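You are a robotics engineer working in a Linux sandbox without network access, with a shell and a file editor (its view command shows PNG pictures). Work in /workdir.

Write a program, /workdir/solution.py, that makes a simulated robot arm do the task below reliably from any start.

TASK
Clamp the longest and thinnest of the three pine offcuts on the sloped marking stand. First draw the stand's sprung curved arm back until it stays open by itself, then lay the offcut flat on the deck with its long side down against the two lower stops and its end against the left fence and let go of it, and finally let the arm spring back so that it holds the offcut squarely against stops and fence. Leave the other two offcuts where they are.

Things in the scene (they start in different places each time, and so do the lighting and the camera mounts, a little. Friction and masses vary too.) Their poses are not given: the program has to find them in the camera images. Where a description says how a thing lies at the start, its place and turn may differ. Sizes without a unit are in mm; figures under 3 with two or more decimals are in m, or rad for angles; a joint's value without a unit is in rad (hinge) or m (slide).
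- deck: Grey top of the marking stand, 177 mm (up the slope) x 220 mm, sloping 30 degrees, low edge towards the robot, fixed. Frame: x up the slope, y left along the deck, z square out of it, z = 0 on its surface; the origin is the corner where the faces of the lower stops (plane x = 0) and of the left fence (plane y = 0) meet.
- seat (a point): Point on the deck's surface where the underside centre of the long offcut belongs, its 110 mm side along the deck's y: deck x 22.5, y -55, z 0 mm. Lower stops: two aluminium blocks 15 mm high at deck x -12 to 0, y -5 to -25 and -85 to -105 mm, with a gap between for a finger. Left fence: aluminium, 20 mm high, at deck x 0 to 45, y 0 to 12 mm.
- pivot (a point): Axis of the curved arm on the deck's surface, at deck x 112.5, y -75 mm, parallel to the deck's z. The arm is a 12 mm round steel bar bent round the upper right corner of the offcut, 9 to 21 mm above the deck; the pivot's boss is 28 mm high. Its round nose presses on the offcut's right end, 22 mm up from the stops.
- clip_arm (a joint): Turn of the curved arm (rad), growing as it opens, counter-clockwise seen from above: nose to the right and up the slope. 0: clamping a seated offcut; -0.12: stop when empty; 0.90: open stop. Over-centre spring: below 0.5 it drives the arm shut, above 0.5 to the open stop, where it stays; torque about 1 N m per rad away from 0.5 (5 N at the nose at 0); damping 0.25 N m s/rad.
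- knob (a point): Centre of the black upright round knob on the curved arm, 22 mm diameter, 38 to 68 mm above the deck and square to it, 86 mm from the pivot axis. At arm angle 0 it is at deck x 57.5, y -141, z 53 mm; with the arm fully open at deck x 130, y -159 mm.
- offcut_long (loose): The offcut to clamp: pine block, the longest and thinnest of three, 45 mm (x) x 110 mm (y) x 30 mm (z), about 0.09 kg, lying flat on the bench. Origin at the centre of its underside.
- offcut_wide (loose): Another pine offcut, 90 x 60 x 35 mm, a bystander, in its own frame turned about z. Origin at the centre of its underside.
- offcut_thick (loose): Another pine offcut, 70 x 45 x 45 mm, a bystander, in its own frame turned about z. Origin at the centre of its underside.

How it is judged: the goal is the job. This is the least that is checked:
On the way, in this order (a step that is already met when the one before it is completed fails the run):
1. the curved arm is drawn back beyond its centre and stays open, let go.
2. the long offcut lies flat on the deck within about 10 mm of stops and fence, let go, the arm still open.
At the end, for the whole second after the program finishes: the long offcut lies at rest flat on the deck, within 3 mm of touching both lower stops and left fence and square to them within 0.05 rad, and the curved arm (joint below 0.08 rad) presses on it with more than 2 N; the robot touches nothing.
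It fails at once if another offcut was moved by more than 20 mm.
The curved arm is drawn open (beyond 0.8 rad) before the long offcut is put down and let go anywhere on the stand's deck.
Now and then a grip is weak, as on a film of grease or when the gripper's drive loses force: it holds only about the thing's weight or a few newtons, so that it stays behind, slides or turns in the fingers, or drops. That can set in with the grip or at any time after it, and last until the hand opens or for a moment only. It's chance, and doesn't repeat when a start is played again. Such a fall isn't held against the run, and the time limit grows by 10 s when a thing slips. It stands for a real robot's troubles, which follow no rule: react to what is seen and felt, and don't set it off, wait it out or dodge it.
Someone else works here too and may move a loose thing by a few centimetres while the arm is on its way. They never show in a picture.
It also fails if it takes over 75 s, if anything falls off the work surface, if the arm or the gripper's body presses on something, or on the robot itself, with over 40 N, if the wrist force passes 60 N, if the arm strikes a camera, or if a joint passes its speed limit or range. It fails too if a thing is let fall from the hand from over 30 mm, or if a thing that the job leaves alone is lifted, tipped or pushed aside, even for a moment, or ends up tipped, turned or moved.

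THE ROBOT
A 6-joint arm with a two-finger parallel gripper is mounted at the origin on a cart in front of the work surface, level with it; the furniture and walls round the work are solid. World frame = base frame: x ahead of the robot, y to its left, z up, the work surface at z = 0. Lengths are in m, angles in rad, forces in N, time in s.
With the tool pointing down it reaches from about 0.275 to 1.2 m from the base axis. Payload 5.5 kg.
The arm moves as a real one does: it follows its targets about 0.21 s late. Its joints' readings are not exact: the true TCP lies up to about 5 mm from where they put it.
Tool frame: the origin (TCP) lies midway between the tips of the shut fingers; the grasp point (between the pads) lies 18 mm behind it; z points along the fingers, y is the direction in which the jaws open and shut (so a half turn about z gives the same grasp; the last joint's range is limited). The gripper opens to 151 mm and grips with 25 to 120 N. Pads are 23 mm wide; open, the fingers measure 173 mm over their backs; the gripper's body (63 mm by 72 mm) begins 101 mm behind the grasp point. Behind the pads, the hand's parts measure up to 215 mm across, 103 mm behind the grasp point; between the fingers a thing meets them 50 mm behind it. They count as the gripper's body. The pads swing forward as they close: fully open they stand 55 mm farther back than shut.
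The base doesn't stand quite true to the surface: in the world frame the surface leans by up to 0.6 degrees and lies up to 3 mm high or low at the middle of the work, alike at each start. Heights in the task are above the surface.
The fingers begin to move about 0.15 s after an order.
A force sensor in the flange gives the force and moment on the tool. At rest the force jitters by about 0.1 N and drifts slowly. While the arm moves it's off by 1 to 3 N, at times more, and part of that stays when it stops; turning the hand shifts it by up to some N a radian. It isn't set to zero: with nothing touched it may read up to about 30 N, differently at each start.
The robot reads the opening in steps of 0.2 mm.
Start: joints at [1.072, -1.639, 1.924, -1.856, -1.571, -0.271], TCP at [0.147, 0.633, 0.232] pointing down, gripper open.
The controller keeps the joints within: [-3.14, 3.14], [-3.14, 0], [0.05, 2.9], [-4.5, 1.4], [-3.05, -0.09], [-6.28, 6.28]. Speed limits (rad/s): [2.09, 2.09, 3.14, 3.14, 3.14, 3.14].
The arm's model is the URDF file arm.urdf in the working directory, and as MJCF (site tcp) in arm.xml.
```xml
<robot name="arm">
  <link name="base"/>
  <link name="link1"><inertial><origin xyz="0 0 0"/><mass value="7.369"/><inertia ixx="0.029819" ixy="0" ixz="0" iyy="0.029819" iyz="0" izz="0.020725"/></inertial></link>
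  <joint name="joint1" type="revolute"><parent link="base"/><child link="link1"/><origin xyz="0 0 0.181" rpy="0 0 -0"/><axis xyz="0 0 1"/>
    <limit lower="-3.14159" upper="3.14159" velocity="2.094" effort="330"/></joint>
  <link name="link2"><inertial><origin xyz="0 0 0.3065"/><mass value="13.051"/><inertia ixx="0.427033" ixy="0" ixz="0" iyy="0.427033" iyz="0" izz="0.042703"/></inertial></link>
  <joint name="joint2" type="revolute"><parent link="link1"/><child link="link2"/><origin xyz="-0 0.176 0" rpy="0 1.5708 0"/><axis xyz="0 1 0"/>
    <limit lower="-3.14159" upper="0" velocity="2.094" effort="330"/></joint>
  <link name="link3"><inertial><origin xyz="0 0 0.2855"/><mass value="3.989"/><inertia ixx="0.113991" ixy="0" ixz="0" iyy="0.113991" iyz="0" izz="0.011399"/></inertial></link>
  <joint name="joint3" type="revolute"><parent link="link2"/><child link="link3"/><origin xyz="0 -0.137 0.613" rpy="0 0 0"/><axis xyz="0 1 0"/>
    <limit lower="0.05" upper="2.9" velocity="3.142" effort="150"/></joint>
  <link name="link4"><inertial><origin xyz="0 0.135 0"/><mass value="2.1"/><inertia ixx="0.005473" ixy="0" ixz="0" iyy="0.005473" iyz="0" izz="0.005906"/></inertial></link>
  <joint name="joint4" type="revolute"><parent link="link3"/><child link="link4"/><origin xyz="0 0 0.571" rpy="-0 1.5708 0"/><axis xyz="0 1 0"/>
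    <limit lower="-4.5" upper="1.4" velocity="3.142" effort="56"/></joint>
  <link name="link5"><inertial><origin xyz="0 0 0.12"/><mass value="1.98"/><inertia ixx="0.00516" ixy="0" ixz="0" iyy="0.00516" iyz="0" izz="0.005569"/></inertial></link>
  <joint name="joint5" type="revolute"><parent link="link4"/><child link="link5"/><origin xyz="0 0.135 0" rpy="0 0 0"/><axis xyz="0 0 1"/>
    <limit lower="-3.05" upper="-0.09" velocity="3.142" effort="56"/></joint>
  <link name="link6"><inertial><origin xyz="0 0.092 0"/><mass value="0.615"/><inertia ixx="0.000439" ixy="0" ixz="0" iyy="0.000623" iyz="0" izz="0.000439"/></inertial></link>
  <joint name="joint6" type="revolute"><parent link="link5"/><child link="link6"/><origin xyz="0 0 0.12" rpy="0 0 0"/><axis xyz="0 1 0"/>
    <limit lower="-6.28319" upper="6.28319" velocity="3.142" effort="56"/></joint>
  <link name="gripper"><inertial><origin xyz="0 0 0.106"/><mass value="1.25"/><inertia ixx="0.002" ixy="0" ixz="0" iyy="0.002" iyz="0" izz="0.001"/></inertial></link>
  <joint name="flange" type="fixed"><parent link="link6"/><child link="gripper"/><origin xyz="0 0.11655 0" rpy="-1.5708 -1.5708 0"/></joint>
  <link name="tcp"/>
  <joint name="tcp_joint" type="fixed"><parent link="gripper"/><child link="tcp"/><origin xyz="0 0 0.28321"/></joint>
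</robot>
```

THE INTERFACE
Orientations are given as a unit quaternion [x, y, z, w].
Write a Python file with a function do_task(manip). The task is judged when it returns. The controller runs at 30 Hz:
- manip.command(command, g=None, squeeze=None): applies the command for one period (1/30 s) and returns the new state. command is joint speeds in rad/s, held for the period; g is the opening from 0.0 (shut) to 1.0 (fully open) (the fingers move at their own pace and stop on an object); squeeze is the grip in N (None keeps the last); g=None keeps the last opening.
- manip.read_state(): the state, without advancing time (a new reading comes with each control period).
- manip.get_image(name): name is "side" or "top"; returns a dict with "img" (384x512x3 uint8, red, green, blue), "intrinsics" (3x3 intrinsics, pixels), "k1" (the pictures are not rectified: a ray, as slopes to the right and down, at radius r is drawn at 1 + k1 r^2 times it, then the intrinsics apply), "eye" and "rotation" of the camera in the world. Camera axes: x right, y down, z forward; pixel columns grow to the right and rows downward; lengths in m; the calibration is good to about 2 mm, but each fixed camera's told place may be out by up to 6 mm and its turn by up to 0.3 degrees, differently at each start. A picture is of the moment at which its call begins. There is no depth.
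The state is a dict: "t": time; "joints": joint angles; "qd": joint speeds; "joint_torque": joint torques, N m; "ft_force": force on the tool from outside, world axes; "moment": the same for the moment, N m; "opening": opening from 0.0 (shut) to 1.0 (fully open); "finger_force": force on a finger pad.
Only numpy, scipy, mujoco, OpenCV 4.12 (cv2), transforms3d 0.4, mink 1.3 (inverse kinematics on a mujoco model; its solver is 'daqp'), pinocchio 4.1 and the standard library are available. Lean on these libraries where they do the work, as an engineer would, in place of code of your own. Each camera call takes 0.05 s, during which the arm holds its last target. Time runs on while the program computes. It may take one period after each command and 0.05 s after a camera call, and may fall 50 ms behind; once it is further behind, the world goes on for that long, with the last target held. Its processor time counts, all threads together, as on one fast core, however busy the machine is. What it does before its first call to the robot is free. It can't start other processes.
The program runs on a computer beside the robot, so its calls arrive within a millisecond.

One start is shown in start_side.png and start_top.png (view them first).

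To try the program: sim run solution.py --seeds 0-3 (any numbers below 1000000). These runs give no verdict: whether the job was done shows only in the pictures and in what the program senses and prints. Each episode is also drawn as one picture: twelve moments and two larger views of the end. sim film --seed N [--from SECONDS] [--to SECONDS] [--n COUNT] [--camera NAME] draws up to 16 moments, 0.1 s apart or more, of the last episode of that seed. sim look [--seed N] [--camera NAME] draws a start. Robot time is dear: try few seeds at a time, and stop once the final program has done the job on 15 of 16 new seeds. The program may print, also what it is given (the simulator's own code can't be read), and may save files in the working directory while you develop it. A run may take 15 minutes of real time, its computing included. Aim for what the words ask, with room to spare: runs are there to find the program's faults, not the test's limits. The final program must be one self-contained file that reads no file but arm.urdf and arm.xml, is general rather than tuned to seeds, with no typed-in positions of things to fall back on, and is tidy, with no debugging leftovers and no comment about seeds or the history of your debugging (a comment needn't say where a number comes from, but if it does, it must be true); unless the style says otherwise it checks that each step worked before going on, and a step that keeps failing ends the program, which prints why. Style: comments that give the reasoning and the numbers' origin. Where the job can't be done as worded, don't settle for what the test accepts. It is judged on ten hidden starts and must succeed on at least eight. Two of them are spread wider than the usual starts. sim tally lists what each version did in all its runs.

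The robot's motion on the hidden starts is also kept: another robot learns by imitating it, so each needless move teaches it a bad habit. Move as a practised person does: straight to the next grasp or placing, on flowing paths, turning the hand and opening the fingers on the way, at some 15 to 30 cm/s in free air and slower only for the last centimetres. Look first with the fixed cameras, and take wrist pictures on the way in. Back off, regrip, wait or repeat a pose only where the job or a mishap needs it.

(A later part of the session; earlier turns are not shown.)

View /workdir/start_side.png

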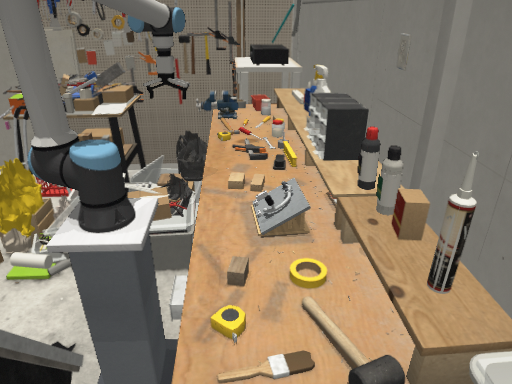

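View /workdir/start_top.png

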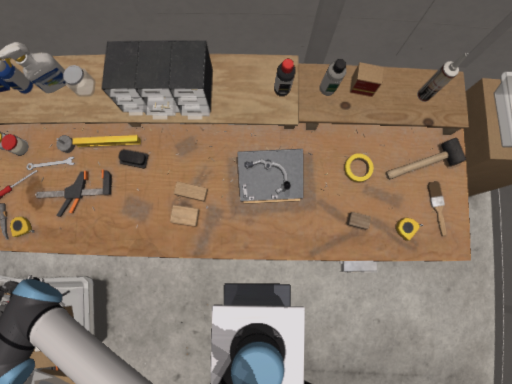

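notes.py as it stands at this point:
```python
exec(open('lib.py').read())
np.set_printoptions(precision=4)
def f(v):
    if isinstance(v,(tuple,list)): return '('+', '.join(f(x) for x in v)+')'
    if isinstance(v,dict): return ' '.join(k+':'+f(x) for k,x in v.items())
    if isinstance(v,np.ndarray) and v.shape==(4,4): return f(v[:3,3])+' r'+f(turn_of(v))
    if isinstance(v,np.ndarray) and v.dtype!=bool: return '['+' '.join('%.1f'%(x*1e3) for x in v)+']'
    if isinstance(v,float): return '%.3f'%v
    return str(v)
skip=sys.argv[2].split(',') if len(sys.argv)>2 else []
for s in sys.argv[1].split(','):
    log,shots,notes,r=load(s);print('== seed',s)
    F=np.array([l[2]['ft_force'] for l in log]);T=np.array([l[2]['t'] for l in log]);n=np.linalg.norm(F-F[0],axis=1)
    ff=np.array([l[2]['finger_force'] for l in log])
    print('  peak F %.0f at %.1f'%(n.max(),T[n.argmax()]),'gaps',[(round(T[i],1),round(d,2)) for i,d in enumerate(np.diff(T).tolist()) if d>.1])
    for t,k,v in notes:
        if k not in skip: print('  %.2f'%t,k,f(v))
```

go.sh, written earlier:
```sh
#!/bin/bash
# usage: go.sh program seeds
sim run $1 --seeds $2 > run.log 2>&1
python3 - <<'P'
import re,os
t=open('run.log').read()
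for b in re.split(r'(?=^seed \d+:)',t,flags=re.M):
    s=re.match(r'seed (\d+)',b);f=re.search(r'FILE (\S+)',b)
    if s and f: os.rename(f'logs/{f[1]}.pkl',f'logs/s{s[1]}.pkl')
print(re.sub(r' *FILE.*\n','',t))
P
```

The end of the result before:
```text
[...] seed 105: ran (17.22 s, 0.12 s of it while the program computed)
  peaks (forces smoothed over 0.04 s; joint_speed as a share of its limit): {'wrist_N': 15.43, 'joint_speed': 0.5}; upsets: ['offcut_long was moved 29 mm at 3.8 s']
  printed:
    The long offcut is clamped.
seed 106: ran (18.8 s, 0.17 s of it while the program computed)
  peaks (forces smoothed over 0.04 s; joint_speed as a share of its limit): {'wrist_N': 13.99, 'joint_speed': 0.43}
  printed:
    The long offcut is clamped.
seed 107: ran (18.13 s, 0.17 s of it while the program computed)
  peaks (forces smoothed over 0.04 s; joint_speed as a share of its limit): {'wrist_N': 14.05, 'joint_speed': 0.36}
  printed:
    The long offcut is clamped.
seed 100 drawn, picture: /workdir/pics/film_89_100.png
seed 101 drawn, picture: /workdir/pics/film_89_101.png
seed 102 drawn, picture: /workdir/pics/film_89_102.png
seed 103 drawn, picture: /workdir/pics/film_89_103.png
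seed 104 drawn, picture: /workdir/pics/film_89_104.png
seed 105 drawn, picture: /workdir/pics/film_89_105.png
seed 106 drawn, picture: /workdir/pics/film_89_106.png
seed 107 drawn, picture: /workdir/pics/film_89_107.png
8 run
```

```bash
cd /workdir && ./go.sh dev.py 100,102,104; python3 notes.py 100,102,104 pine,sh,follow,hidden,search; cat tr.py
```

View /workdir/pics/film_89_104.png

View /workdir/pics/film_89_100.png

View /workdir/pics/film_89_102.png

```text
seed 100: ran (30.02 s, 0.49 s of it while the program computed)
  peaks (forces smoothed over 0.04 s; joint_speed as a share of its limit): {'wrist_N': 21.49, 'joint_speed': 0.41}
  printed:
    At 15.4 s the offcut doesn't lie in the corner.
    The long offcut is clamped.
seed 102: ran (26.24 s, 0.12 s of it while the program computed)
  peaks (forces smoothed over 0.04 s; joint_speed as a share of its limit): {'wrist_N': 14.47, 'joint_speed': 0.4}; upsets: ['offcut_long was moved 26 mm at 6.4 s']
  printed:
    At 6.5 s the offcut has been pushed too near something.
    The long offcut is clamped.
seed 104: ran (18.18 s, 0.12 s of it while the program computed)
  peaks (forces smoothed over 0.04 s; joint_speed as a share of its limit): {'wrist_N': 15.6, 'joint_speed': 0.36}
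  printed:
    The long offcut is clamped.
seed 100 drawn, picture: /workdir/pics/film_92_100.png
seed 102 drawn, picture: /workdir/pics/film_92_102.png
seed 104 drawn, picture: /workdir/pics/film_92_104.png
3 run

== seed 100
  peak F 24 at 13.8 gaps [(np.float64(16.1), 0.13), (np.float64(17.1), 0.5)]
  0.00 deck [597.7 -41.5 30.0] r[-72.2 -520.2 -269.4]
  0.00 long [617.8 232.8 0.0] r[0.0 0.0 392.7]
  0.00 others (([447.0 268.8 0.0] r[0.0 0.0 -416.7], [60.0 90.0 35.0]), ([478.8 -374.8 0.0] r[0.0 0.0 737.4], [45.0 70.0 45.0]))
  5.19 seated ((1.000, 0.975, 1.000), [-85.4 324.4 1.7], [174.9 503.8 652.9])
  5.19 grasp (0.100, [0.0 0.0 0.0], 0.028, 0.079, [0.0 0.0 -0.0])
  5.19 grasp (0.100, [0.0 0.0 0.0], 0.028, 0.079, [0.0 0.0 -0.0])
  6.92 angle 0.890
  7.54 angle 0.910
  7.89 angle 0.910
  9.24 route (2, 0.080)
  11.32 inhand ((0.947, 1.192, 0.688), [-4.4 1.8 -4.5], [0.0 0.0 -0.0], [602.8 -56.9 88.8] r[-60.7 -448.0 -176.1])
  12.94 touch ([False  True False], [-0.3 -0.9 3.5])
  13.44 touch ([False False  True], [-4.3 -1.3 3.6])
  15.41 seated ((0.250, 0.299, 1.000), [8.0 -0.8 0.0], [-0.0 -0.0 -0.0])
  16.06 stayed ((0.233, 0.260, 1.000), [-4.7 1.1])
  17.06 found ([503.7 -93.0 7.5] r[-18.5 -165.5 -1283.0], ([45.0 110.0 30.0], 1.000, 1.058, 1.000))
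  17.06 angle 0.890
  17.06 seated ((1.000, 1.058, 1.000), [-100.0 -20.2 18.8], [-257.5 316.4 -978.0])
  17.06 grasp (0.100, [0.0 -8.0 0.0], 0.028, 0.025, [0.0 0.0 -0.0])
  17.06 grasp (0.100, [0.0 -8.0 0.0], 0.028, 0.025, [0.0 0.0 -0.0])
  18.09 angle 0.890
  18.71 angle 0.910
  19.09 angle 0.910
  20.41 route (2, 0.080)
  21.73 inhand ((0.909, 1.286, 0.750), [-3.0 -3.5 -4.8], [0.0 -0.0 0.0], [576.6 -101.1 86.3] r[-54.9 -440.9 -522.0])
  22.94 touch ([ True False False], [4.6 -5.1 3.9])
  23.34 touch ([False  True False], [4.9 -1.4 3.5])
  26.31 seated ((1.000, 1.746, 1.000), [-0.0 -1.2 0.0], [-0.0 -0.0 -0.0])
  28.62 angle 0.000
  28.62 seated ((1.000, 1.757, 1.000), [-0.0 -0.0 0.0], [-0.0 -0.0 -0.0])
== seed 102
  peak F 16 at 4.3 gaps [(np.float64(7.1), 0.13), (np.float64(13.3), 0.13)]
  0.00 deck [576.5 76.4 30.0] r[-32.1 -522.9 -119.8]
  0.00 long [572.3 298.0 0.0] r[0.0 0.0 -92.5]
  0.00 others (([447.7 -330.1 0.0] r[0.0 0.0 -475.6], [60.0 90.0 35.0]), ([477.6 308.2 0.0] r[-0.0 -0.0 -1634.2], [45.0 70.0 45.0]))
  4.83 seated ((0.938, 1.203, 1.000), [-64.7 274.4 -10.3], [7.9 523.6 29.5])
  4.83 grasp (0.070, [0.0 0.0 0.0], 0.013, 0.012, [0.0 0.0 -0.0])
  4.83 grasp (0.070, [0.0 0.0 0.0], 0.013, 0.012, [0.0 0.0 -0.0])
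  6.39 angle 0.900
  6.54 moved (True, False, False)
  6.54 grasp (0.060, [5.0 0.0 0.0], 0.002, -0.000, [0.0 0.0 -0.0])
  7.14 stayed ((1.000, 1.249, 1.000), [-0.0 -4.0])
  7.14 angle 0.900
  7.14 seated ((1.000, 1.249, 1.000), [-85.6 271.6 1.8], [17.2 523.4 64.2])
  7.14 grasp (0.060, [5.0 0.0 0.0], 0.002, -0.000, [0.0 0.0 -0.0])
  13.28 stayed ((1.000, 1.196, 1.000), [0.4 -2.0])
  13.28 angle 0.900
  13.28 seated ((1.000, 1.196, 1.000), [-54.9 272.0 -15.9], [21.0 523.3 78.2])
  13.28 grasp (0.080, [0.0 0.0 0.0], 0.018, 0.017, [0.0 0.0 -0.0])
  13.28 grasp (0.080, [0.0 0.0 0.0], 0.018, 0.017, [0.0 0.0 -0.0])
  13.41 angle 0.900
  16.02 route (2, 0.080)
  17.84 inhand ((1.000, 1.324, 0.625), [2.4 3.0 -3.6], [0.0 0.0 -0.0], [587.8 62.0 88.0] r[-23.0 -433.0 -107.8])
  19.46 touch ([ True False False], [0.7 -1.5 3.6])
  19.49 touch ([False  True False], [0.6 -1.2 3.6])
  20.59 touch ([False False  True], [1.1 -1.8 -2.8])
  22.52 seated ((1.000, 1.761, 0.812), [-0.8 -0.8 0.0], [0.0 0.0 -0.0])
  24.84 angle 0.000
  24.84 seated ((1.000, 1.758, 1.000), [0.0 -0.8 0.0], [0.0 0.0 -0.0])
== seed 104
  peak F 19 at 4.2 gaps []
  0.00 deck [552.2 127.2 30.0] r[-57.7 -521.5 -215.5]
  0.00 long [580.2 340.8 0.0] r[0.0 0.0 -295.4]
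  0.00 others (([502.1 -296.6 0.0] r[0.0 0.0 -333.8], [60.0 90.0 35.0]), ([439.6 296.7 0.0] r[0.0 0.0 523.6], [45.0 70.0 45.0]))
  4.58 seated ((1.000, 1.316, 1.000), [-54.3 269.5 -16.3], [-19.6 523.4 -73.1])
  4.58 grasp (0.100, [0.0 0.0 0.0], 0.028, 0.058, [0.0 0.0 -0.0])
  4.58 grasp (0.100, [0.0 0.0 0.0], 0.028, 0.058, [0.0 0.0 -0.0])
  6.12 angle 0.890
  6.70 angle 0.890
  7.05 angle 0.890
  8.40 route (2, 0.080)
  10.18 inhand ((0.950, 1.374, 0.625), [-3.4 1.2 2.9], [-0.0 -0.0 -0.0], [562.1 112.0 88.1] r[-43.9 -430.3 -230.9])
  11.73 touch ([ True False False], [1.3 -2.2 3.5])
  11.77 touch ([False  True False], [1.2 -2.0 3.6])
  12.47 touch ([False False  True], [1.7 -2.5 0.5])
  14.47 seated ((1.000, 1.918, 0.688), [0.0 -1.2 -0.0], [-0.0 0.0 0.0])
  16.78 angle -0.010
  16.78 seated ((1.000, 1.877, 1.000), [0.0 -0.8 -0.0], [-0.0 0.0 0.0])
exec(open('lib.py').read())
log,shots,notes,r=load(sys.argv[1]);t0,t1,k=map(float,sys.argv[2:5])
deck=[v for t,n,v in notes if n=='deck'][0];D=inverse(deck)
q=r.target.copy();f0=log[0][2]['ft_force'];pt=-1
for i,(c,g,s) in enumerate(log):
    q=q+c*DT
    if t0<=s['t']<=t1 and i%k==0:
        T=r.forward(s['joints'])
        print('%.2f'%s['t'],'tgt',apply(D,r.forward(q)[:3,3])*1e3,'act',apply(D,T[:3,3])*1e3,'F',(s['ft_force']-f0)@deck[:3,:3],'g %.1f %.1f ff %.1f'%(g*151,s['opening']*151,s['finger_force']),[n for t,n,v in notes if pt<=t<s['t']] or '')
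        pt=s['t']
```

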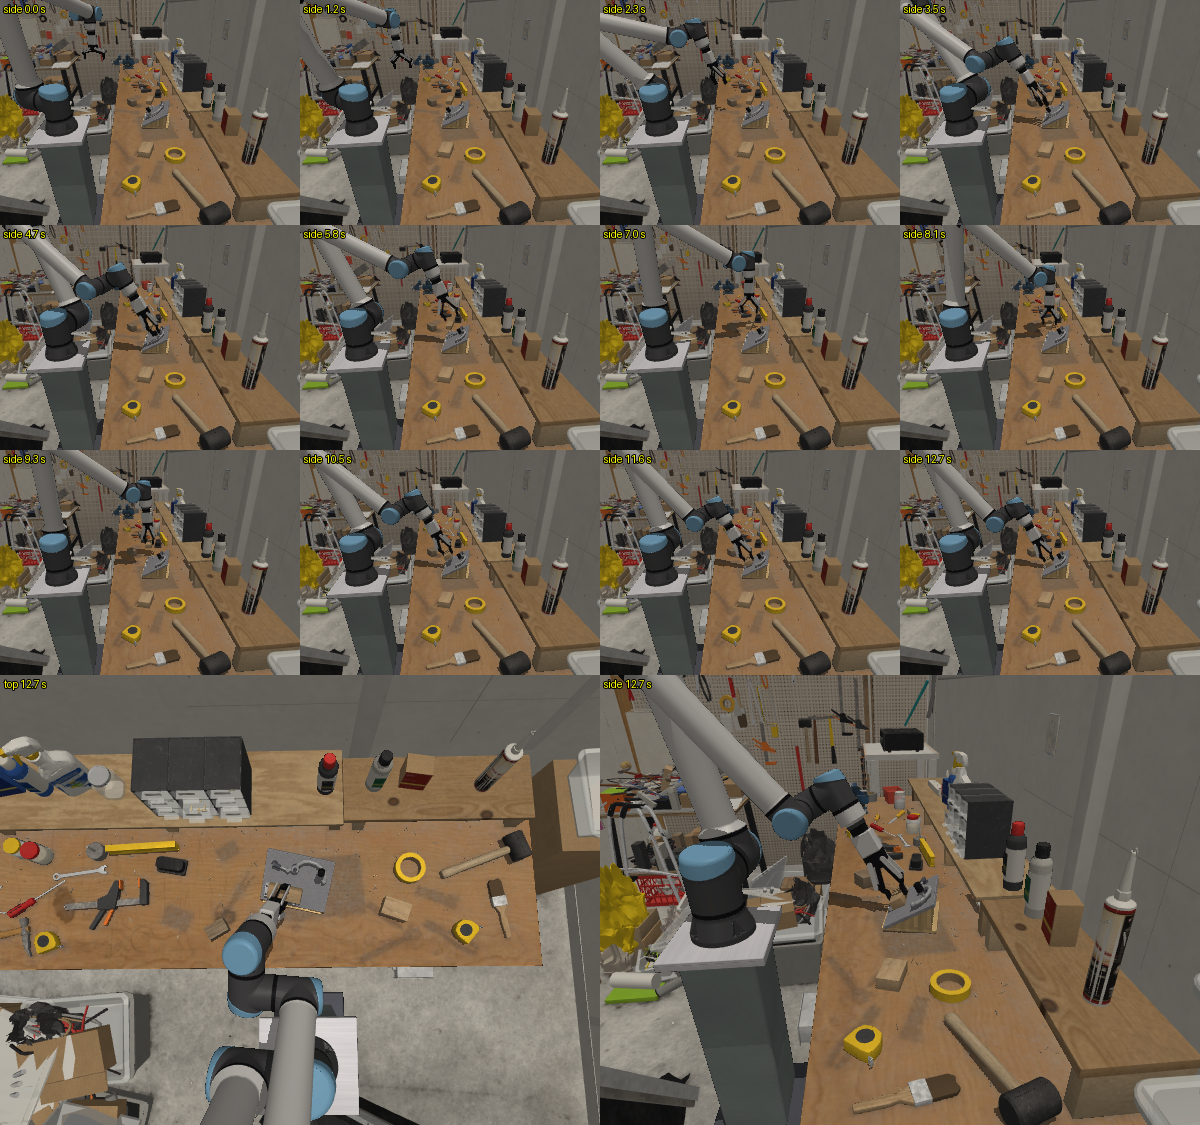

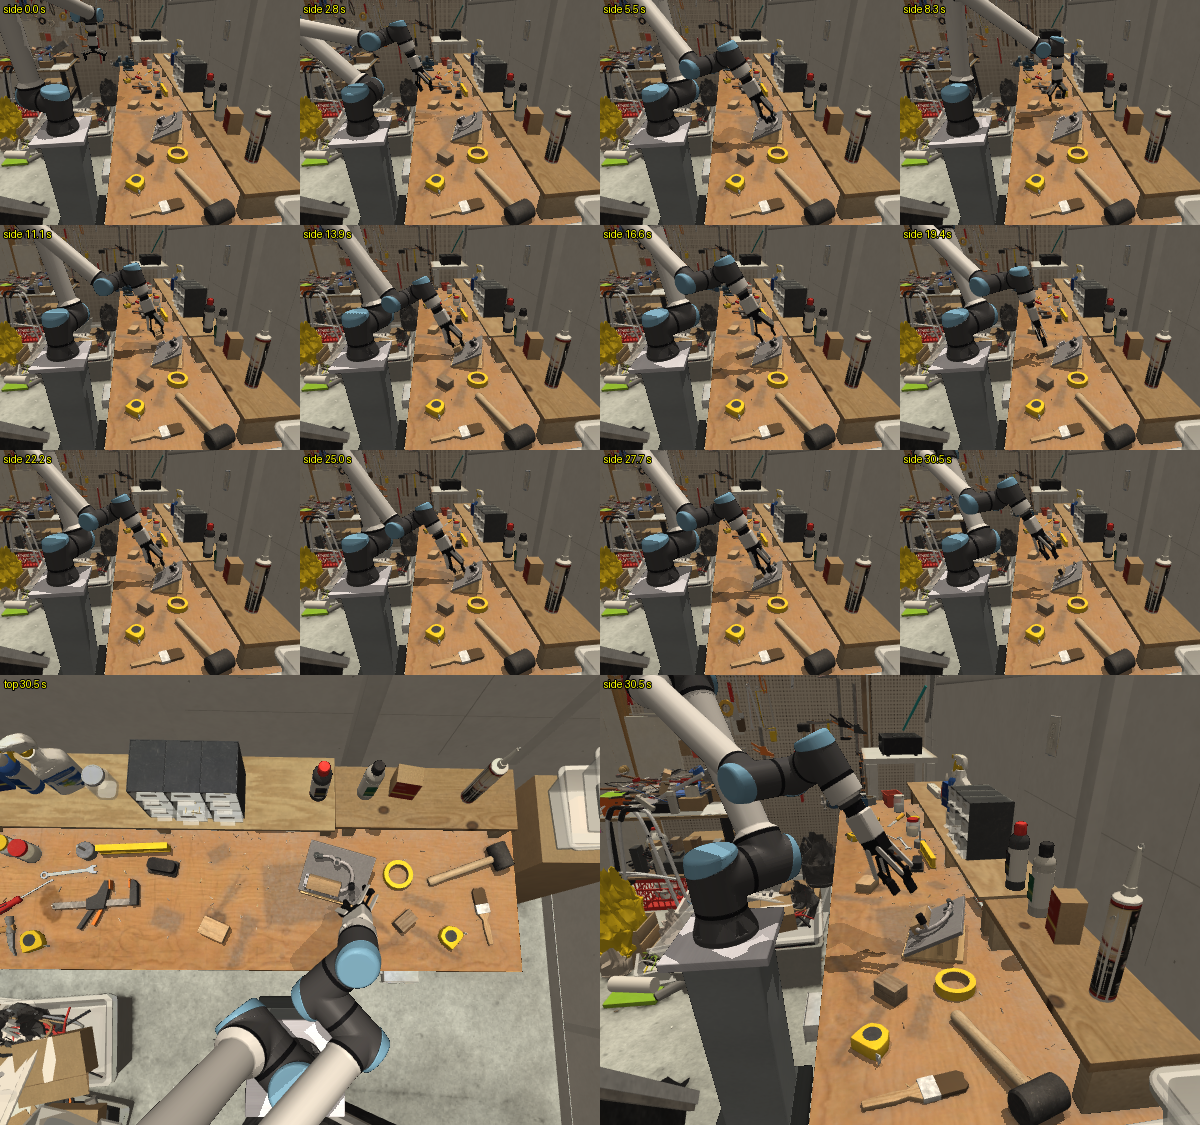

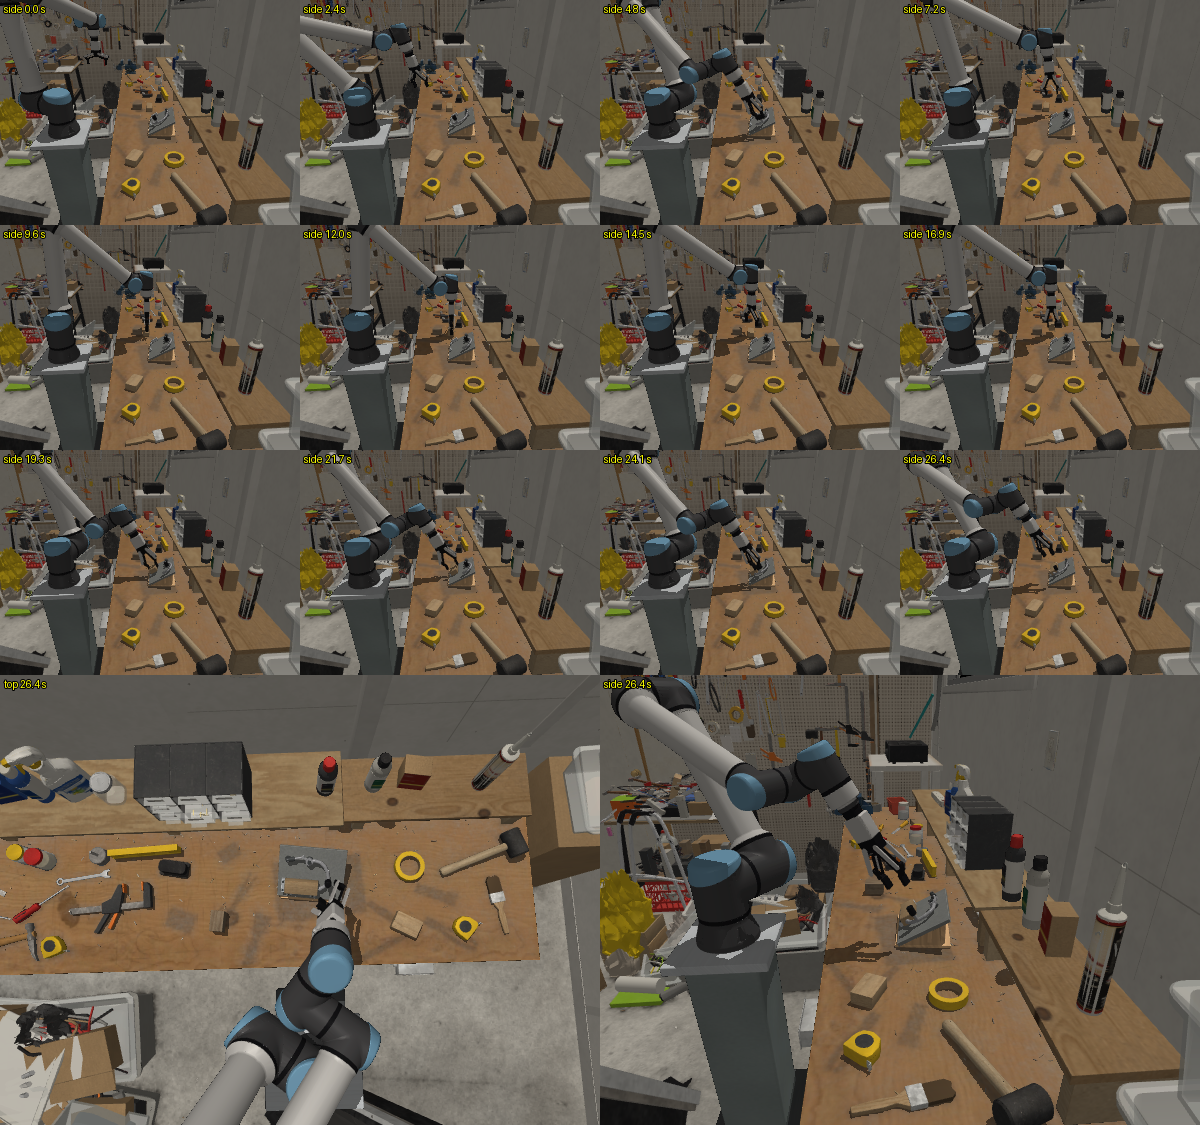

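```bash
cd /workdir && python3 tr.py 100 11.3 14.6 2; echo; python3 tr.py 100 22.2 25.2 2; echo; python3 tr.py 104 10.8 13.6 1; cat ih.py
```

```text
11.32 tgt [ 45.  -47.6  56.4] act [ 38.  -13.7  57.3] F [-0.7  1.7  0.2] g 0.0 44.9 ff 25.5 ['deck', 'sh', 'pine', 'long', 'others', 'seated', 'grasp', 'grasp', 'hidden', 'angle', 'follow', 'hidden', 'angle', 'follow', 'hidden', 'angle', 'follow', 'route']
11.44 tgt [ 46.5 -56.   55.9] act [ 41.7 -31.7  56.6] F [-0.2  0.3  0.6] g 0.0 44.9 ff 25.5 ['inhand']
11.51 tgt [ 45.8 -59.8  54.7] act [ 43.4 -40.   56.3] F [-0.4  0.9  0.9] g 0.0 44.9 ff 25.5 
11.57 tgt [ 43.2 -60.9  52.1] act [ 44.6 -47.2  55.9] F [ 0.4 -0.2  0. ] g 0.0 44.9 ff 25.5 
11.64 tgt [ 40.3 -61.4  48.5] act [ 44.6 -52.5  54.8] F [-2.2 -0.8  1.5] g 0.0 44.9 ff 25.5 
11.71 tgt [ 38.1 -61.6  44.4] act [ 43.6 -56.3  52.9] F [-0.9 -0.   0.6] g 0.0 44.9 ff 25.5 
11.78 tgt [ 36.5 -61.5  40. ] act [ 41.9 -58.6  50.3] F [-0.5  0.7  1. ] g 0.0 44.9 ff 25.5 
11.84 tgt [ 35.2 -61.4  35.6] act [ 40.  -59.8  47.1] F [-0.9  0.4  1.4] g 0.0 44.9 ff 25.5 
11.91 tgt [ 33.8 -61.2  31.2] act [ 38.3 -60.5  43.4] F [-0.8  0.5  0.4] g 0.0 44.9 ff 25.5 
11.97 tgt [ 32.6 -61.   27.4] act [ 36.8 -60.8  39.5] F [-0.5  0.6  1.4] g 0.0 44.9 ff 25.5 
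12.04 tgt [ 31.8 -60.9  24.8] act [ 35.3 -60.9  35.5] F [-0.1  0.4  0.1] g 0.0 44.9 ff 25.5 
12.11 tgt [ 31.5 -60.9  23.7] act [ 34.  -61.   31.7] F [ 0.  -0.7  0.6] g 0.0 44.9 ff 25.5 
12.18 tgt [ 31.4 -60.9  23.5] act [ 32.9 -60.9  28.7] F [-0.4 -0.4  1.5] g 0.0 44.9 ff 25.5 
12.24 tgt [ 31.4 -60.9  23.5] act [ 32.2 -60.9  26.5] F [-0.7  0.1  1. ] g 0.0 44.9 ff 25.5 
12.31 tgt [ 31.4 -60.9  23.5] act [ 31.8 -60.9  25.2] F [-0.8  0.1  1.6] g 0.0 44.9 ff 25.5 
12.38 tgt [ 30.7 -60.1  23.5] act [ 31.5 -60.9  24.5] F [-0.4  0.   1.3] g 0.0 44.9 ff 25.5 
12.44 tgt [ 29.9 -59.4  23.5] act [ 31.3 -60.7  24. ] F [-0.3  0.5  1.3] g 0.0 44.9 ff 25.5 
12.51 tgt [ 29.2 -58.7  23.5] act [ 30.9 -60.4  23.8] F [-0.4  0.2  1.1] g 0.0 44.9 ff 25.5 
12.57 tgt [ 28.5 -57.9  23.5] act [ 30.3 -59.9  23.6] F [-0.3  0.5  1.2] g 0.0 44.9 ff 25.5 
12.64 tgt [ 27.7 -57.2  23.5] act [ 29.7 -59.3  23.6] F [-0.6  0.6  1. ] g 0.0 44.9 ff 25.5 
12.71 tgt [ 27.  -56.5  23.5] act [ 29.  -58.6  23.5] F [-0.6  0.6  0.7] g 0.0 44.9 ff 25.5 
12.78 tgt [ 26.3 -55.7  23.5] act [ 28.3 -57.9  23.5] F [-0.7 -0.3  0.4] g 0.0 44.9 ff 25.5 
12.84 tgt [ 25.5 -55.   23.5] act [ 27.6 -57.2  23.5] F [-0.9  0.4  0.4] g 0.0 44.9 ff 25.5 
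12.91 tgt [ 24.8 -54.3  23.5] act [ 26.9 -56.5  23.5] F [-1.1 -0.9  0.7] g 0.0 44.9 ff 25.5 
12.97 tgt [ 24.1 -56.8  23.5] act [ 26.4 -56.1  23.6] F [ 1.1 -6.9  1.8] g 0.0 44.9 ff 25.4 ['touch']
13.04 tgt [ 23.3 -56.8  23.5] act [ 26.  -56.1  23.7] F [ 0.9 -5.8  2.1] g 0.0 44.9 ff 25.4 
13.11 tgt [ 22.6 -56.8  23.5] act [ 25.1 -56.3  23.6] F [ 0.3 -3.9  2.2] g 0.0 44.9 ff 25.4 
13.18 tgt [ 21.9 -56.8  23.5] act [ 24.4 -56.4  23.6] F [ 2.3 -1.3  2.7] g 0.0 44.9 ff 25.3 
13.24 tgt [ 21.9 -56.8  23.5] act [ 23.9 -56.5  23.7] F [-0.6  0.2  5.4] g 0.0 44.9 ff 25.8 
13.31 tgt [ 21.9 -56.8  23.5] act [ 23.1 -56.6  23.6] F [-0.   0.6  7.2] g 0.0 44.9 ff 25.9 
13.38 tgt [ 21.9 -56.8  23.2] act [ 22.8 -56.7  23.7] F [-0.3  1.2  7.3] g 0.0 44.9 ff 25.9 
13.44 tgt [ 21.9 -56.8  22.6] act [ 22.6 -56.7  23.7] F [0.3 1.6 8.9] g 0.0 44.9 ff 26.0 
13.51 tgt [ 21.9 -56.8  24.1] act [ 22.6 -56.7  23.5] F [ 0.5  2.1 10.6] g 0.0 44.9 ff 26.3 ['touch']
13.57 tgt [ 21.8 -56.8  23.7] act [ 22.5 -56.7  23.7] F [0.6 1.2 7.7] g 0.0 44.9 ff 25.9 
13.64 tgt [ 21.8 -56.8  22.7] act [ 22.3 -56.7  23.8] F [0.2 1.1 7.3] g 0.9 44.9 ff 25.9 
13.71 tgt [ 21.7 -56.8  21.6] act [ 22.3 -56.7  23.6] F [-0.8  2.8 13.9] g 10.6 44.9 ff 26.6 
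13.78 tgt [ 21.8 -56.8  20.8] act [ 22.3 -56.6  23.2] F [-1.7  6.1 23.1] g 31.0 44.9 ff 27.2 
13.84 tgt [ 21.9 -56.8  20.5] act [ 22.3 -56.4  22.5] F [ 0.5  4.6 20. ] g 51.4 44.9 ff 22.9 
13.91 tgt [ 21.9 -56.8  20.4] act [ 22.4 -56.6  21.9] F [-0.6  5.7 21.2] g 61.1 44.7 ff 23.0 
13.97 tgt [ 21.9 -56.8  20.4] act [ 22.4 -56.6  21.4] F [ 1.  -0.6  1.9] g 62.0 46.1 ff 0.0 
14.04 tgt [ 21.9 -56.8  20.8] act [ 21.9 -56.8  20.9] F [-0.   0.1  0.9] g 62.0 56.3 ff 0.0 
14.11 tgt [ 21.9 -56.8  23.3] act [ 21.8 -56.9  20.7] F [0.  0.4 1.3] g 62.0 62.0 ff 0.2 
14.18 tgt [ 22.  -56.8  29.1] act [ 21.7 -56.8  21.2] F [ 0.1 -0.3  0.5] g 62.0 62.0 ff 0.1 
14.24 tgt [ 22.1 -56.9  37.9] act [ 21.7 -56.8  23. ] F [-0.5 -0.4  0.8] g 62.0 62.0 ff 0.1 
14.31 tgt [ 22.3 -57.1  47.7] act [ 21.7 -56.9  26.9] F [-0.5 -0.1  0.6] g 62.0 62.0 ff 0.1 
14.38 tgt [ 23.1 -57.9  57.5] act [ 21.9 -56.9  32.9] F [-0.2  0.7  0.5] g 62.0 62.0 ff 0.1 
14.44 tgt [ 25.4 -60.1  66.9] act [ 22.3 -57.2  40.3] F [ 0.3 -0.3  0.6] g 62.0 62.0 ff 0.1 
14.51 tgt [ 29.7 -64.1  75.3] act [ 23.2 -57.9  48.7] F [ 0.  -1.   1.7] g 62.0 62.0 ff 0.0 
14.57 tgt [ 36.2 -70.2  81.9] act [ 25.  -59.6  57.3] F [-0.6  0.6  0.6] g 62.0 62.0 ff 0.0 

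22.24 tgt [ 34.2 -64.1  37.7] act [ 39.  -65.7  48.5] F [-0.5  1.1  1. ] g 0.0 45.7 ff 25.0 ['deck', 'sh', 'pine', 'long', 'others', 'seated', 'grasp', 'grasp', 'hidden', 'angle', 'follow', 'hidden', 'angle', 'follow', 'hidden', 'angle', 'follow', 'route', 'inhand', 'touch', 'touch', 'seated', 'stayed', 'found', 'angle', 'seated', 'grasp', 'grasp', 'hidden', 'angle', 'follow', 'hidden', 'angle', 'follow', 'hidden', 'angle', 'follow', 'route', 'inhand']
22.31 tgt [ 32.9 -63.9  33.5] act [ 37.3 -65.   45. ] F [0.3 1.  0.5] g 0.0 45.7 ff 25.0 
22.38 tgt [ 31.7 -63.8  29.4] act [ 35.8 -64.6  41.3] F [-0.3 -0.   0.8] g 0.0 45.7 ff 25.0 
22.44 tgt [ 30.7 -63.7  26.2] act [ 34.4 -64.2  37.4] F [-0.5 -0.2  0.7] g 0.0 45.7 ff 25.0 
22.51 tgt [ 30.1 -63.6  24.5] act [ 33.1 -64.   33.6] F [-0.7  0.4  0.3] g 0.0 45.7 ff 25.0 
22.57 tgt [ 30.  -63.6  24. ] act [ 31.9 -63.8  30.3] F [-0.4  0.4  1.6] g 0.0 45.7 ff 25.0 
22.64 tgt [ 30.  -63.6  24. ] act [ 31.  -63.7  27.8] F [ 0.1 -0.1  0.8] g 0.0 45.7 ff 25.0 
22.71 tgt [ 30.  -63.6  24. ] act [ 30.5 -63.7  26.2] F [0.4 0.2 1.3] g 0.0 45.7 ff 24.7 
22.77 tgt [ 29.6 -63.2  24. ] act [ 30.4 -63.6  25.3] F [1.  0.2 1.3] g 0.0 45.7 ff 24.5 
22.84 tgt [ 28.9 -62.5  24. ] act [ 30.3 -63.6  24.7] F [1.8 0.3 1.9] g 0.0 45.7 ff 24.4 
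22.91 tgt [ 28.1 -61.7  24. ] act [ 30.2 -63.4  24.5] F [3.1 0.4 2.1] g 0.0 45.7 ff 24.3 
22.98 tgt [ 30.6 -61.   24. ] act [ 29.9 -63.   24.4] F [ 4.3 -0.4  2.1] g 0.0 45.7 ff 24.2 ['touch']
23.04 tgt [ 30.6 -60.3  24. ] act [ 29.9 -62.4  24.3] F [ 3.5 -0.2  1.7] g 0.0 45.7 ff 24.3 
23.11 tgt [ 30.6 -59.5  24. ] act [ 30.1 -61.8  24.2] F [ 1.9 -0.4  1.7] g 0.0 45.7 ff 24.8 
23.18 tgt [ 30.6 -58.8  24. ] act [ 30.3 -61.1  24.1] F [0.6 0.2 1.7] g 0.0 45.7 ff 25.1 
23.24 tgt [ 30.6 -58.1  24. ] act [ 30.4 -60.3  24. ] F [0.1 0.3 1.4] g 0.0 45.7 ff 25.3 
23.31 tgt [ 30.6 -57.3  24. ] act [ 30.4 -59.7  24. ] F [ 0.1 -2.8  1.8] g 0.0 45.7 ff 25.3 
23.38 tgt [ 30.6 -60.   24. ] act [ 30.4 -59.4  24. ] F [-0.9 -8.8  3. ] g 0.0 45.7 ff 25.3 ['touch']
23.44 tgt [ 30.6 -60.   24. ] act [ 30.5 -59.3  24. ] F [-1.2 -7.4  2.8] g 0.0 45.7 ff 25.1 
23.51 tgt [ 30.6 -60.   24. ] act [ 30.5 -59.5  24. ] F [-0.6 -4.2  2.1] g 0.0 45.7 ff 25.2 
23.57 tgt [ 30.6 -60.   23.4] act [ 30.6 -59.7  24. ] F [-0.2 -2.1  1.9] g 0.0 45.7 ff 25.2 
23.64 tgt [ 30.6 -60.   22.8] act [ 30.6 -59.8  23.8] F [-0.2 -1.3  1.5] g 0.0 45.7 ff 25.3 
23.71 tgt [ 30.6 -60.   22.2] act [ 30.6 -59.9  23.6] F [-0.1 -1.3  1.5] g 0.0 45.7 ff 25.3 
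23.77 tgt [ 30.6 -60.   21.6] act [ 30.6 -60.   23.1] F [ 0.9 -1.   1.5] g 0.0 45.7 ff 25.4 
23.84 tgt [ 30.6 -60.   21. ] act [ 30.6 -60.   22.7] F [-0.1 -0.8  1.2] g 0.0 45.7 ff 25.4 
23.91 tgt [ 30.6 -60.   20.4] act [ 30.5 -60.1  22.1] F [-0.4 -0.7  1.3] g 0.0 45.7 ff 25.4 
23.98 tgt [ 30.6 -60.   19.8] act [ 30.5 -60.   21.5] F [-0.4 -0.4  1.1] g 0.0 45.7 ff 25.4 
24.04 tgt [ 30.6 -60.   19.2] act [ 30.5 -60.1  21. ] F [-0.3 -1.   1.1] g 0.0 45.7 ff 25.4 
24.11 tgt [ 30.6 -60.   18.6] act [ 30.6 -60.1  20.4] F [-0.3 -0.9  1.3] g 0.0 45.7 ff 25.4 
24.18 tgt [ 30.6 -60.   18. ] act [ 30.6 -60.2  19.8] F [-0.9 -1.5  1.4] g 0.0 45.7 ff 25.4 
24.24 tgt [ 30.6 -60.   17.4] act [ 30.6 -60.2  19.2] F [-0.6 -2.1  1.8] g 0.0 45.7 ff 25.4 
24.31 tgt [ 30.6 -60.   17.1] act [ 30.6 -60.2  18.6] F [-0.9 -2.5  2.3] g 0.0 45.7 ff 25.3 
24.38 tgt [ 30.6 -60.   16.8] act [ 30.6 -60.2  18.1] F [-0.9 -3.   1.9] g 0.0 45.7 ff 25.3 
24.44 tgt [ 30.6 -60.   16.6] act [ 30.6 -60.3  17.7] F [ 0.1 -3.5  1.4] g 0.0 45.7 ff 25.3 
24.51 tgt [ 30.5 -60.   16.4] act [ 30.6 -60.3  17.3] F [-0.3 -4.   1.4] g 0.0 45.7 ff 25.2 
24.57 tgt [ 30.5 -60.   16.3] act [ 30.7 -60.4  17. ] F [-0.5 -3.8  1.8] g 0.9 45.7 ff 25.2 
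24.64 tgt [ 30.3 -60.1  16. ] act [ 30.7 -60.4  16.8] F [-0.5 -3.8  1.9] g 10.6 45.7 ff 25.1 
24.71 tgt [ 30.4 -60.1  16. ] act [ 30.6 -60.3  16.5] F [ 0.6 -3.2  1.4] g 31.0 45.7 ff 25.1 
24.77 tgt [ 30.5 -60.   16. ] act [ 30.5 -60.3  16.2] F [ 0.8 -2.8  1.7] g 51.4 45.7 ff 25.0 
24.84 tgt [ 30.6 -60.   16. ] act [ 30.4 -60.2  16.1] F [ 0.1 -1.9  1.1] g 61.1 45.7 ff 25.2 
24.91 tgt [ 30.6 -60.   16. ] act [ 30.4 -60.2  16. ] F [ 0.9 -0.8  1.7] g 62.0 47.2 ff 3.6 
24.98 tgt [ 30.6 -60.   16.5] act [ 30.4 -60.2  16. ] F [-0.3  0.6  1.1] g 62.0 57.3 ff 0.2 
25.04 tgt [ 30.6 -60.   18.9] act [ 30.4 -60.2  16.1] F [-0.   0.3  1.1] g 62.0 62.0 ff 0.0 
25.11 tgt [ 30.7 -60.1  24.7] act [ 30.5 -60.1  16.7] F [-0.1  0.6  1.1] g 62.0 62.0 ff 0.0 
25.18 tgt [ 30.7 -60.1  33.5] act [ 30.4 -60.1  18.6] F [-0.7  0.3  0.4] g 62.0 62.0 ff 0.0 

10.80 tgt [ 33.4 -61.2  25.9] act [ 38.1 -60.7  38.8] F [-0.1  0.3 -0.1] g 0.0 44.1 ff 27.2 ['deck', 'sh', 'pine', 'long', 'others', 'seated', 'grasp', 'grasp', 'hidden', 'angle', 'follow', 'hidden', 'angle', 'follow', 'hidden', 'angle', 'follow', 'route', 'inhand']
10.83 tgt [ 32.8 -61.2  23.8] act [ 37.3 -60.9  36.7] F [ 0.3  0.2 -0.9] g 0.0 44.1 ff 27.2 
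10.87 tgt [ 32.1 -61.1  21.7] act [ 36.5 -61.   34.6] F [-0.5 -0.3 -0. ] g 0.0 44.1 ff 27.2 
10.90 tgt [ 31.6 -61.   19.9] act [ 35.7 -61.   32.4] F [ 0.4 -0.3 -0.6] g 0.0 44.1 ff 27.2 
10.93 tgt [ 31.1 -61.   18.4] act [ 35.  -61.   30.3] F [1.2 0.1 1. ] g 0.0 44.1 ff 27.2 
10.97 tgt [ 30.8 -60.9  17.3] act [ 34.3 -61.1  28.2] F [1.4 0.6 0.3] g 0.0 44.1 ff 27.2 
11.00 tgt [ 30.5 -60.9  16.6] act [ 33.6 -61.   26.2] F [-0.2  0.2 -0.7] g 0.0 44.1 ff 27.2 
11.03 tgt [ 30.4 -60.9  16.3] act [ 33.  -61.   24.4] F [-0.2  0.6  0.1] g 0.0 44.1 ff 27.2 
11.07 tgt [ 30.4 -60.9  16.1] act [ 32.4 -61.   22.7] F [-0.8  0.7 -0.3] g 0.0 44.1 ff 27.2 
11.10 tgt [ 30.4 -60.9  16.1] act [ 31.9 -61.   21.3] F [-1.  -0.  -0.2] g 0.0 44.1 ff 27.2 
11.13 tgt [ 30.4 -60.9  16.1] act [ 31.5 -61.   20.1] F [-0.4  0.5 -1. ] g 0.0 44.1 ff 27.2 
11.17 tgt [ 30.4 -60.9  16.1] act [ 31.1 -61.   19.1] F [-0.2  0.6 -0.3] g 0.0 44.1 ff 27.2 
11.20 tgt [ 30.4 -60.9  16.1] act [ 30.9 -61.   18.4] F [-0.9  0.5 -0.4] g 0.0 44.1 ff 27.2 
11.23 tgt [ 30.4 -60.9  16.1] act [ 30.7 -60.9  17.8] F [ 0.1  0.5 -0.9] g 0.0 44.1 ff 27.2 
11.27 tgt [ 30.  -60.5  16.1] act [ 30.6 -60.9  17.4] F [ 0.1 -0.  -0.3] g 0.0 44.1 ff 27.2 
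11.30 tgt [ 29.6 -60.1  16.1] act [ 30.5 -60.9  17.1] F [ 0.6  0.  -0.5] g 0.0 44.1 ff 27.2 
11.33 tgt [ 29.3 -59.8  16.1] act [ 30.4 -60.8  16.8] F [ 0.2 -0.3 -0.4] g 0.0 44.1 ff 27.2 
11.37 tgt [ 28.9 -59.4  16.1] act [ 30.2 -60.7  16.6] F [-0.   0.1 -0.4] g 0.0 44.1 ff 27.2 
11.40 tgt [ 28.5 -59.   16.1] act [ 30.  -60.6  16.5] F [-0.1  0.3 -0.1] g 0.0 44.1 ff 27.2 
11.43 tgt [ 28.2 -58.7  16.1] act [ 29.8 -60.4  16.3] F [-0.3  0.4  0.2] g 0.0 44.1 ff 27.2 
11.47 tgt [ 27.8 -58.3  16.1] act [ 29.6 -60.2  16.3] F [-0.4  0.5  0.1] g 0.0 44.1 ff 27.2 
11.50 tgt [ 27.4 -57.9  16.1] act [ 29.3 -59.9  16.2] F [0.4 0.3 0. ] g 0.0 44.1 ff 27.2 
11.53 tgt [ 27.1 -57.6  16.1] act [ 29.  -59.6  16.2] F [-0.2  1.2 -0.2] g 0.0 44.1 ff 27.2 
11.57 tgt [ 26.7 -57.2  16.1] act [ 28.6 -59.3  16.1] F [-0.1  0.9  0. ] g 0.0 44.1 ff 27.2 
11.60 tgt [ 26.3 -56.8  16.1] act [ 28.3 -59.   16.1] F [-0.1  0.7 -0.3] g 0.0 44.1 ff 27.2 
11.63 tgt [ 26.  -56.5  16.1] act [ 28.  -58.6  16.1] F [-0.1  0.6 -0.3] g 0.0 44.1 ff 27.2 
11.67 tgt [ 25.6 -56.1  16.1] act [ 27.6 -58.3  16.1] F [-0.1  0.8  0.1] g 0.0 44.1 ff 27.2 
11.70 tgt [ 25.2 -55.7  16.1] act [ 27.3 -57.9  16.1] F [ 0.1  0.7 -0.3] g 0.0 44.1 ff 27.2 
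11.73 tgt [ 24.9 -55.4  16.1] act [ 27.2 -57.6  16.1] F [2.8 0.1 0.1] g 0.0 44.1 ff 27.2 
11.77 tgt [ 27.7 -55.   16.1] act [ 27.1 -57.3  16.2] F [ 2.9 -4.   0.4] g 0.0 44.1 ff 27.2 ['touch']
11.80 tgt [ 27.7 -57.8  16.1] act [ 27.  -57.2  16.3] F [ 3.5 -7.2  0.8] g 0.0 44.1 ff 27.2 ['touch']
11.83 tgt [ 27.7 -57.8  16.1] act [ 27.1 -57.2  16.3] F [ 2.8 -8.1  1.2] g 0.0 44.1 ff 27.2 
11.87 tgt [ 27.7 -57.8  16.1] act [ 27.1 -57.3  16.2] F [ 1.6 -6.7  1.1] g 0.0 44.1 ff 27.3 
11.90 tgt [ 27.7 -57.8  16.1] act [ 27.2 -57.3  16.2] F [ 1.2 -5.1  1.2] g 0.0 44.1 ff 27.3 
11.93 tgt [ 27.7 -57.8  16.1] act [ 27.2 -57.4  16.2] F [ 0.6 -3.2  1.2] g 0.0 44.1 ff 27.3 
11.97 tgt [ 27.7 -57.8  15.8] act [ 27.3 -57.4  16.1] F [-0.3 -2.3  1.1] g 0.0 44.1 ff 27.3 
12.00 tgt [ 27.7 -57.8  15.5] act [ 27.3 -57.5  16.1] F [-0.7 -1.   1.3] g 0.0 44.1 ff 27.3 
12.03 tgt [ 27.7 -57.8  15.2] act [ 27.3 -57.5  16. ] F [-1.3 -0.4  1.2] g 0.0 44.1 ff 27.2 
12.07 tgt [ 27.7 -57.8  14.9] act [ 27.4 -57.6  15.9] F [-0.8  0.3  0.9] g 0.0 44.1 ff 27.2 
12.10 tgt [ 27.7 -57.8  14.6] act [ 27.4 -57.6  15.8] F [-1.   0.2  0.7] g 0.0 44.1 ff 27.2 
12.13 tgt [ 27.7 -57.8  14.3] act [ 27.4 -57.7  15.6] F [-0.3  0.6  0.3] g 0.0 44.1 ff 27.2 
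12.17 tgt [ 27.7 -57.8  14. ] act [ 27.4 -57.7  15.4] F [-0.9  0.7  0.1] g 0.0 44.1 ff 27.2 
12.20 tgt [ 27.7 -57.8  13.7] act [ 27.5 -57.7  15.2] F [-0.6  0.1  0.1] g 0.0 44.1 ff 27.2 
12.23 tgt [ 27.7 -57.8  13.4] act [ 27.5 -57.8  15. ] F [-0.8  0.8 -0.1] g 0.0 44.1 ff 27.2 
12.27 tgt [ 27.7 -57.8  13.1] act [ 27.5 -57.8  14.7] F [-0.2  0.6 -0.1] g 0.0 44.1 ff 27.2 
12.30 tgt [ 27.7 -57.8  12.8] act [ 27.5 -57.8  14.5] F [ 0.2  0.1 -0.5] g 0.0 44.1 ff 27.2 
12.33 tgt [ 27.7 -57.8  12.5] act [ 27.5 -57.8  14.2] F [0.1 0.2 0.1] g 0.0 44.1 ff 27.2 
12.37 tgt [ 27.7 -57.8  12.2] act [ 27.5 -57.8  13.9] F [ 0.2 -0.2  0.2] g 0.0 44.1 ff 27.2 
12.40 tgt [ 27.7 -57.8  11.9] act [ 27.5 -57.8  13.6] F [ 0.5 -0.3  0.3] g 0.0 44.1 ff 27.2 
12.43 tgt [ 27.7 -57.8  11.6] act [ 27.5 -57.8  13.3] F [-0.1  0.1  1.3] g 0.0 44.1 ff 27.3 
12.47 tgt [ 27.7 -57.8  11.3] act [ 27.6 -57.9  13.1] F [-0.5 -0.7  5.1] g 0.0 44.1 ff 27.7 
12.50 tgt [ 27.7 -57.8  13.6] act [ 27.6 -57.9  12.8] F [-0.7 -1.7  8.1] g 0.0 44.1 ff 28.0 ['touch']
12.53 tgt [ 27.7 -57.8  13.5] act [ 27.7 -57.9  12.6] F [-1.  -1.6  9.2] g 0.0 44.1 ff 28.1 
12.57 tgt [ 27.6 -57.8  13.4] act [ 27.8 -57.9  12.6] F [-1.  -0.6  8.1] g 0.0 44.1 ff 28.1 
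12.60 tgt [ 27.6 -57.8  13.1] act [ 27.8 -57.9  12.7] F [-0.6 -0.3  7. ] g 0.0 44.1 ff 27.9 
12.63 tgt [ 27.6 -57.8  12.7] act [ 27.8 -57.8  12.8] F [-0.4 -0.1  5.1] g 0.0 44.1 ff 27.7 
12.67 tgt [ 27.5 -57.7  12.1] act [ 27.7 -57.8  12.9] F [0.  0.4 3.3] g 0.9 44.1 ff 27.5 
12.70 tgt [ 27.5 -57.7  11.6] act [ 27.7 -57.8  12.9] F [0.2 0.5 2. ] g 4.2 44.1 ff 27.4 
12.73 tgt [ 27.5 -57.6  11. ] act [ 27.7 -57.8  12.8] F [0.3 0.1 1.5] g 10.6 44.1 ff 27.3 
12.77 tgt [ 27.6 -57.5  10.6] act [ 27.6 -57.7  12.6] F [0.3 0.4 1.3] g 20.0 44.1 ff 27.3 
12.80 tgt [ 27.6 -57.4  10.2] act [ 27.5 -57.7  12.3] F [0.4 1.  1. ] g 31.0 44.1 ff 27.3 
12.83 tgt [ 27.6 -57.4  10. ] act [ 27.5 -57.7  11.9] F [0.4 0.4 0.7] g 42.0 44.1 ff 27.2 
12.87 tgt [ 27.7 -57.4   9.9] act [ 27.4 -57.6  11.6] F [0.4 0.6 0.5] g 51.4 44.1 ff 27.2 
12.90 tgt [ 27.7 -57.4   9.9] act [ 27.3 -57.6  11.2] F [ 0.3  0.2 -0.7] g 57.8 44.1 ff 27.2 
12.93 tgt [ 27.7 -57.4   9.9] act [ 27.3 -57.6  10.9] F [0.5 0.7 0.1] g 61.1 44.1 ff 27.2 
12.97 tgt [ 27.7 -57.4   9.9] act [ 27.3 -57.6  10.6] F [ 0.4  0.6 -0. ] g 62.0 44.1 ff 27.2 
13.00 tgt [ 27.7 -57.4   9.9] act [ 27.3 -57.6  10.4] F [0.5 0.2 0.6] g 62.0 45.5 ff 0.0 
13.03 tgt [ 27.7 -57.4   9.9] act [ 27.4 -57.6  10.3] F [ 0.8 -0.1  0.9] g 62.0 50.4 ff 0.0 
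13.07 tgt [ 27.7 -57.4   9.9] act [ 27.5 -57.5  10.2] F [0.8 0.2 0.7] g 62.0 55.7 ff 0.0 
13.10 tgt [ 27.7 -57.4  10.3] act [ 27.5 -57.5  10.1] F [0.6 0.3 1. ] g 62.0 60.8 ff 0.0 
13.13 tgt [ 27.7 -57.4  11.1] act [ 27.6 -57.5  10.1] F [0.7 0.9 0.5] g 62.0 61.8 ff 0.0 
13.17 tgt [ 27.7 -57.4  12.7] act [ 27.6 -57.5  10.1] F [0.7 0.3 0.4] g 62.0 62.0 ff 0.0 
13.20 tgt [ 27.7 -57.3  15.1] act [ 27.6 -57.5  10.2] F [0.7 0.9 0.6] g 62.0 62.0 ff 0.0 
13.23 tgt [ 27.8 -57.3  18.5] act [ 27.6 -57.5  10.6] F [ 0.5  0.7 -0.4] g 62.0 62.0 ff 0.0 
13.27 tgt [ 27.8 -57.3  22.6] act [ 27.6 -57.5  11.3] F [ 0.4  1.  -0.2] g 62.0 62.0 ff 0.0 
13.30 tgt [ 27.8 -57.4  27.2] act [ 27.6 -57.5  12.4] F [ 0.4  0.5 -0.7] g 62.0 62.0 ff 0.0 
13.33 tgt [ 27.9 -57.4  32. ] act [ 27.5 -57.4  14.1] F [ 0.9 -0.2 -0.5] g 62.0 62.0 ff 0.0 
13.37 tgt [ 28.  -57.5  36.9] act [ 27.6 -57.4  16.3] F [ 0.2 -0.2  0.2] g 62.0 62.0 ff 0.0 
13.40 tgt [ 28.3 -57.8  41.9] act [ 27.6 -57.4  19. ] F [ 0.  -0.2 -0.8] g 62.0 62.0 ff 0.0 
13.43 tgt [ 28.8 -58.3  46.7] act [ 27.7 -57.5  22.2] F [0.6 0.9 0. ] g 62.0 62.0 ff 0.0 
13.47 tgt [ 29.6 -59.2  51.5] act [ 27.9 -57.5  25.7] F [ 0.7  0.3 -0.2] g 62.0 62.0 ff 0.0 
13.50 tgt [ 30.8 -60.4  56.2] act [ 28.1 -57.7  29.6] F [-0.5  0.3 -0.1] g 62.0 62.0 ff 0.0 
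13.53 tgt [ 32.5 -62.1  60.7] act [ 28.4 -57.9  33.7] F [-0.2  0.   0.1] g 62.0 62.0 ff 0.0 
13.57 tgt [ 34.7 -64.2  64.9] act [ 28.9 -58.3  38. ] F [-0.4  1.3  0.6] g 62.0 62.0 ff 0.0 
13.60 tgt [ 37.4 -66.9  68.7] act [ 29.6 -58.9  42.3] F [-0.1  0.4 -0.2] g 62.0 62.0 ff 0.0 
exec(open('lib.py').read());import time
ims=[]
def draw(v,f):
    im=cv2.resize(v.rgb[...,::-1].astype(np.uint8),None,fx=7,fy=7,interpolation=cv2.INTER_CUBIC)
    P,o=box_edges(LONG,apply(inverse(f),v.eye));h=v.hidden(apply(f,P[:,2]))
    for p,hh in zip(v.pixels(apply(f,P))*7+3,h): cv2.line(im,np.int32(p[0]),np.int32(p[-1]),(0,0,255) if hh else (0,255,0))
    c=np.int32(v.pixels(f[:3,3])*7);ims.append(im[c[1]-200:c[1]+200,c[0]-200:c[0]+200])
def case(s):
    log,shots,notes,r=load(s);N={n:v for t,n,v in notes};T=[t for t,n,v in notes if n=='inhand'][-1]
    sh=[x for x in shots if x[1]['t']<=T+.01][-2:];vs=[];tools=[]
    for n,st,d in sh:
        r.state=st;vs.append(View(d,r.capsules(),N['sh'][n],N['deck'],N['pine'][n]));tools.append(r.tool())
    vs[0].carry_along(tools[1]@inverse(tools[0]))
    truth=np.zeros(3)
    for t,n,v in notes:
        if n=='touch': truth[v[0]]=v[1][v[0]]
    return vs[::-1],N['inhand'][3],N['inhand'][1],truth
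if __name__=='__main__':
  for s in (14,15,16,17,18,19,20,22,23,24,25,26):
    vs,exp,got,touch=case(s)
    f=fit_held(vs,exp);true=got-touch-[0,.0013,.001]
    D=lambda f:(inverse(exp)@f.frame)[:3,3]
    ft=fit_box(vs[:1],LONG,exp,(slide(.012*X),slide(.015*Y)))
    print(s,'true',true*1e3,'err joint',(D(f)-true)*1e3,'%.2f'%f.support,'err top',(D(ft)-true)*1e3)
    if s in(16,26,14,20,15): draw(vs[0],f.frame);draw(vs[1],f.frame)
  cv2.imwrite('z.png',np.vstack([np.hstack(ims[0::2]),np.hstack(ims[1::2])]))
```

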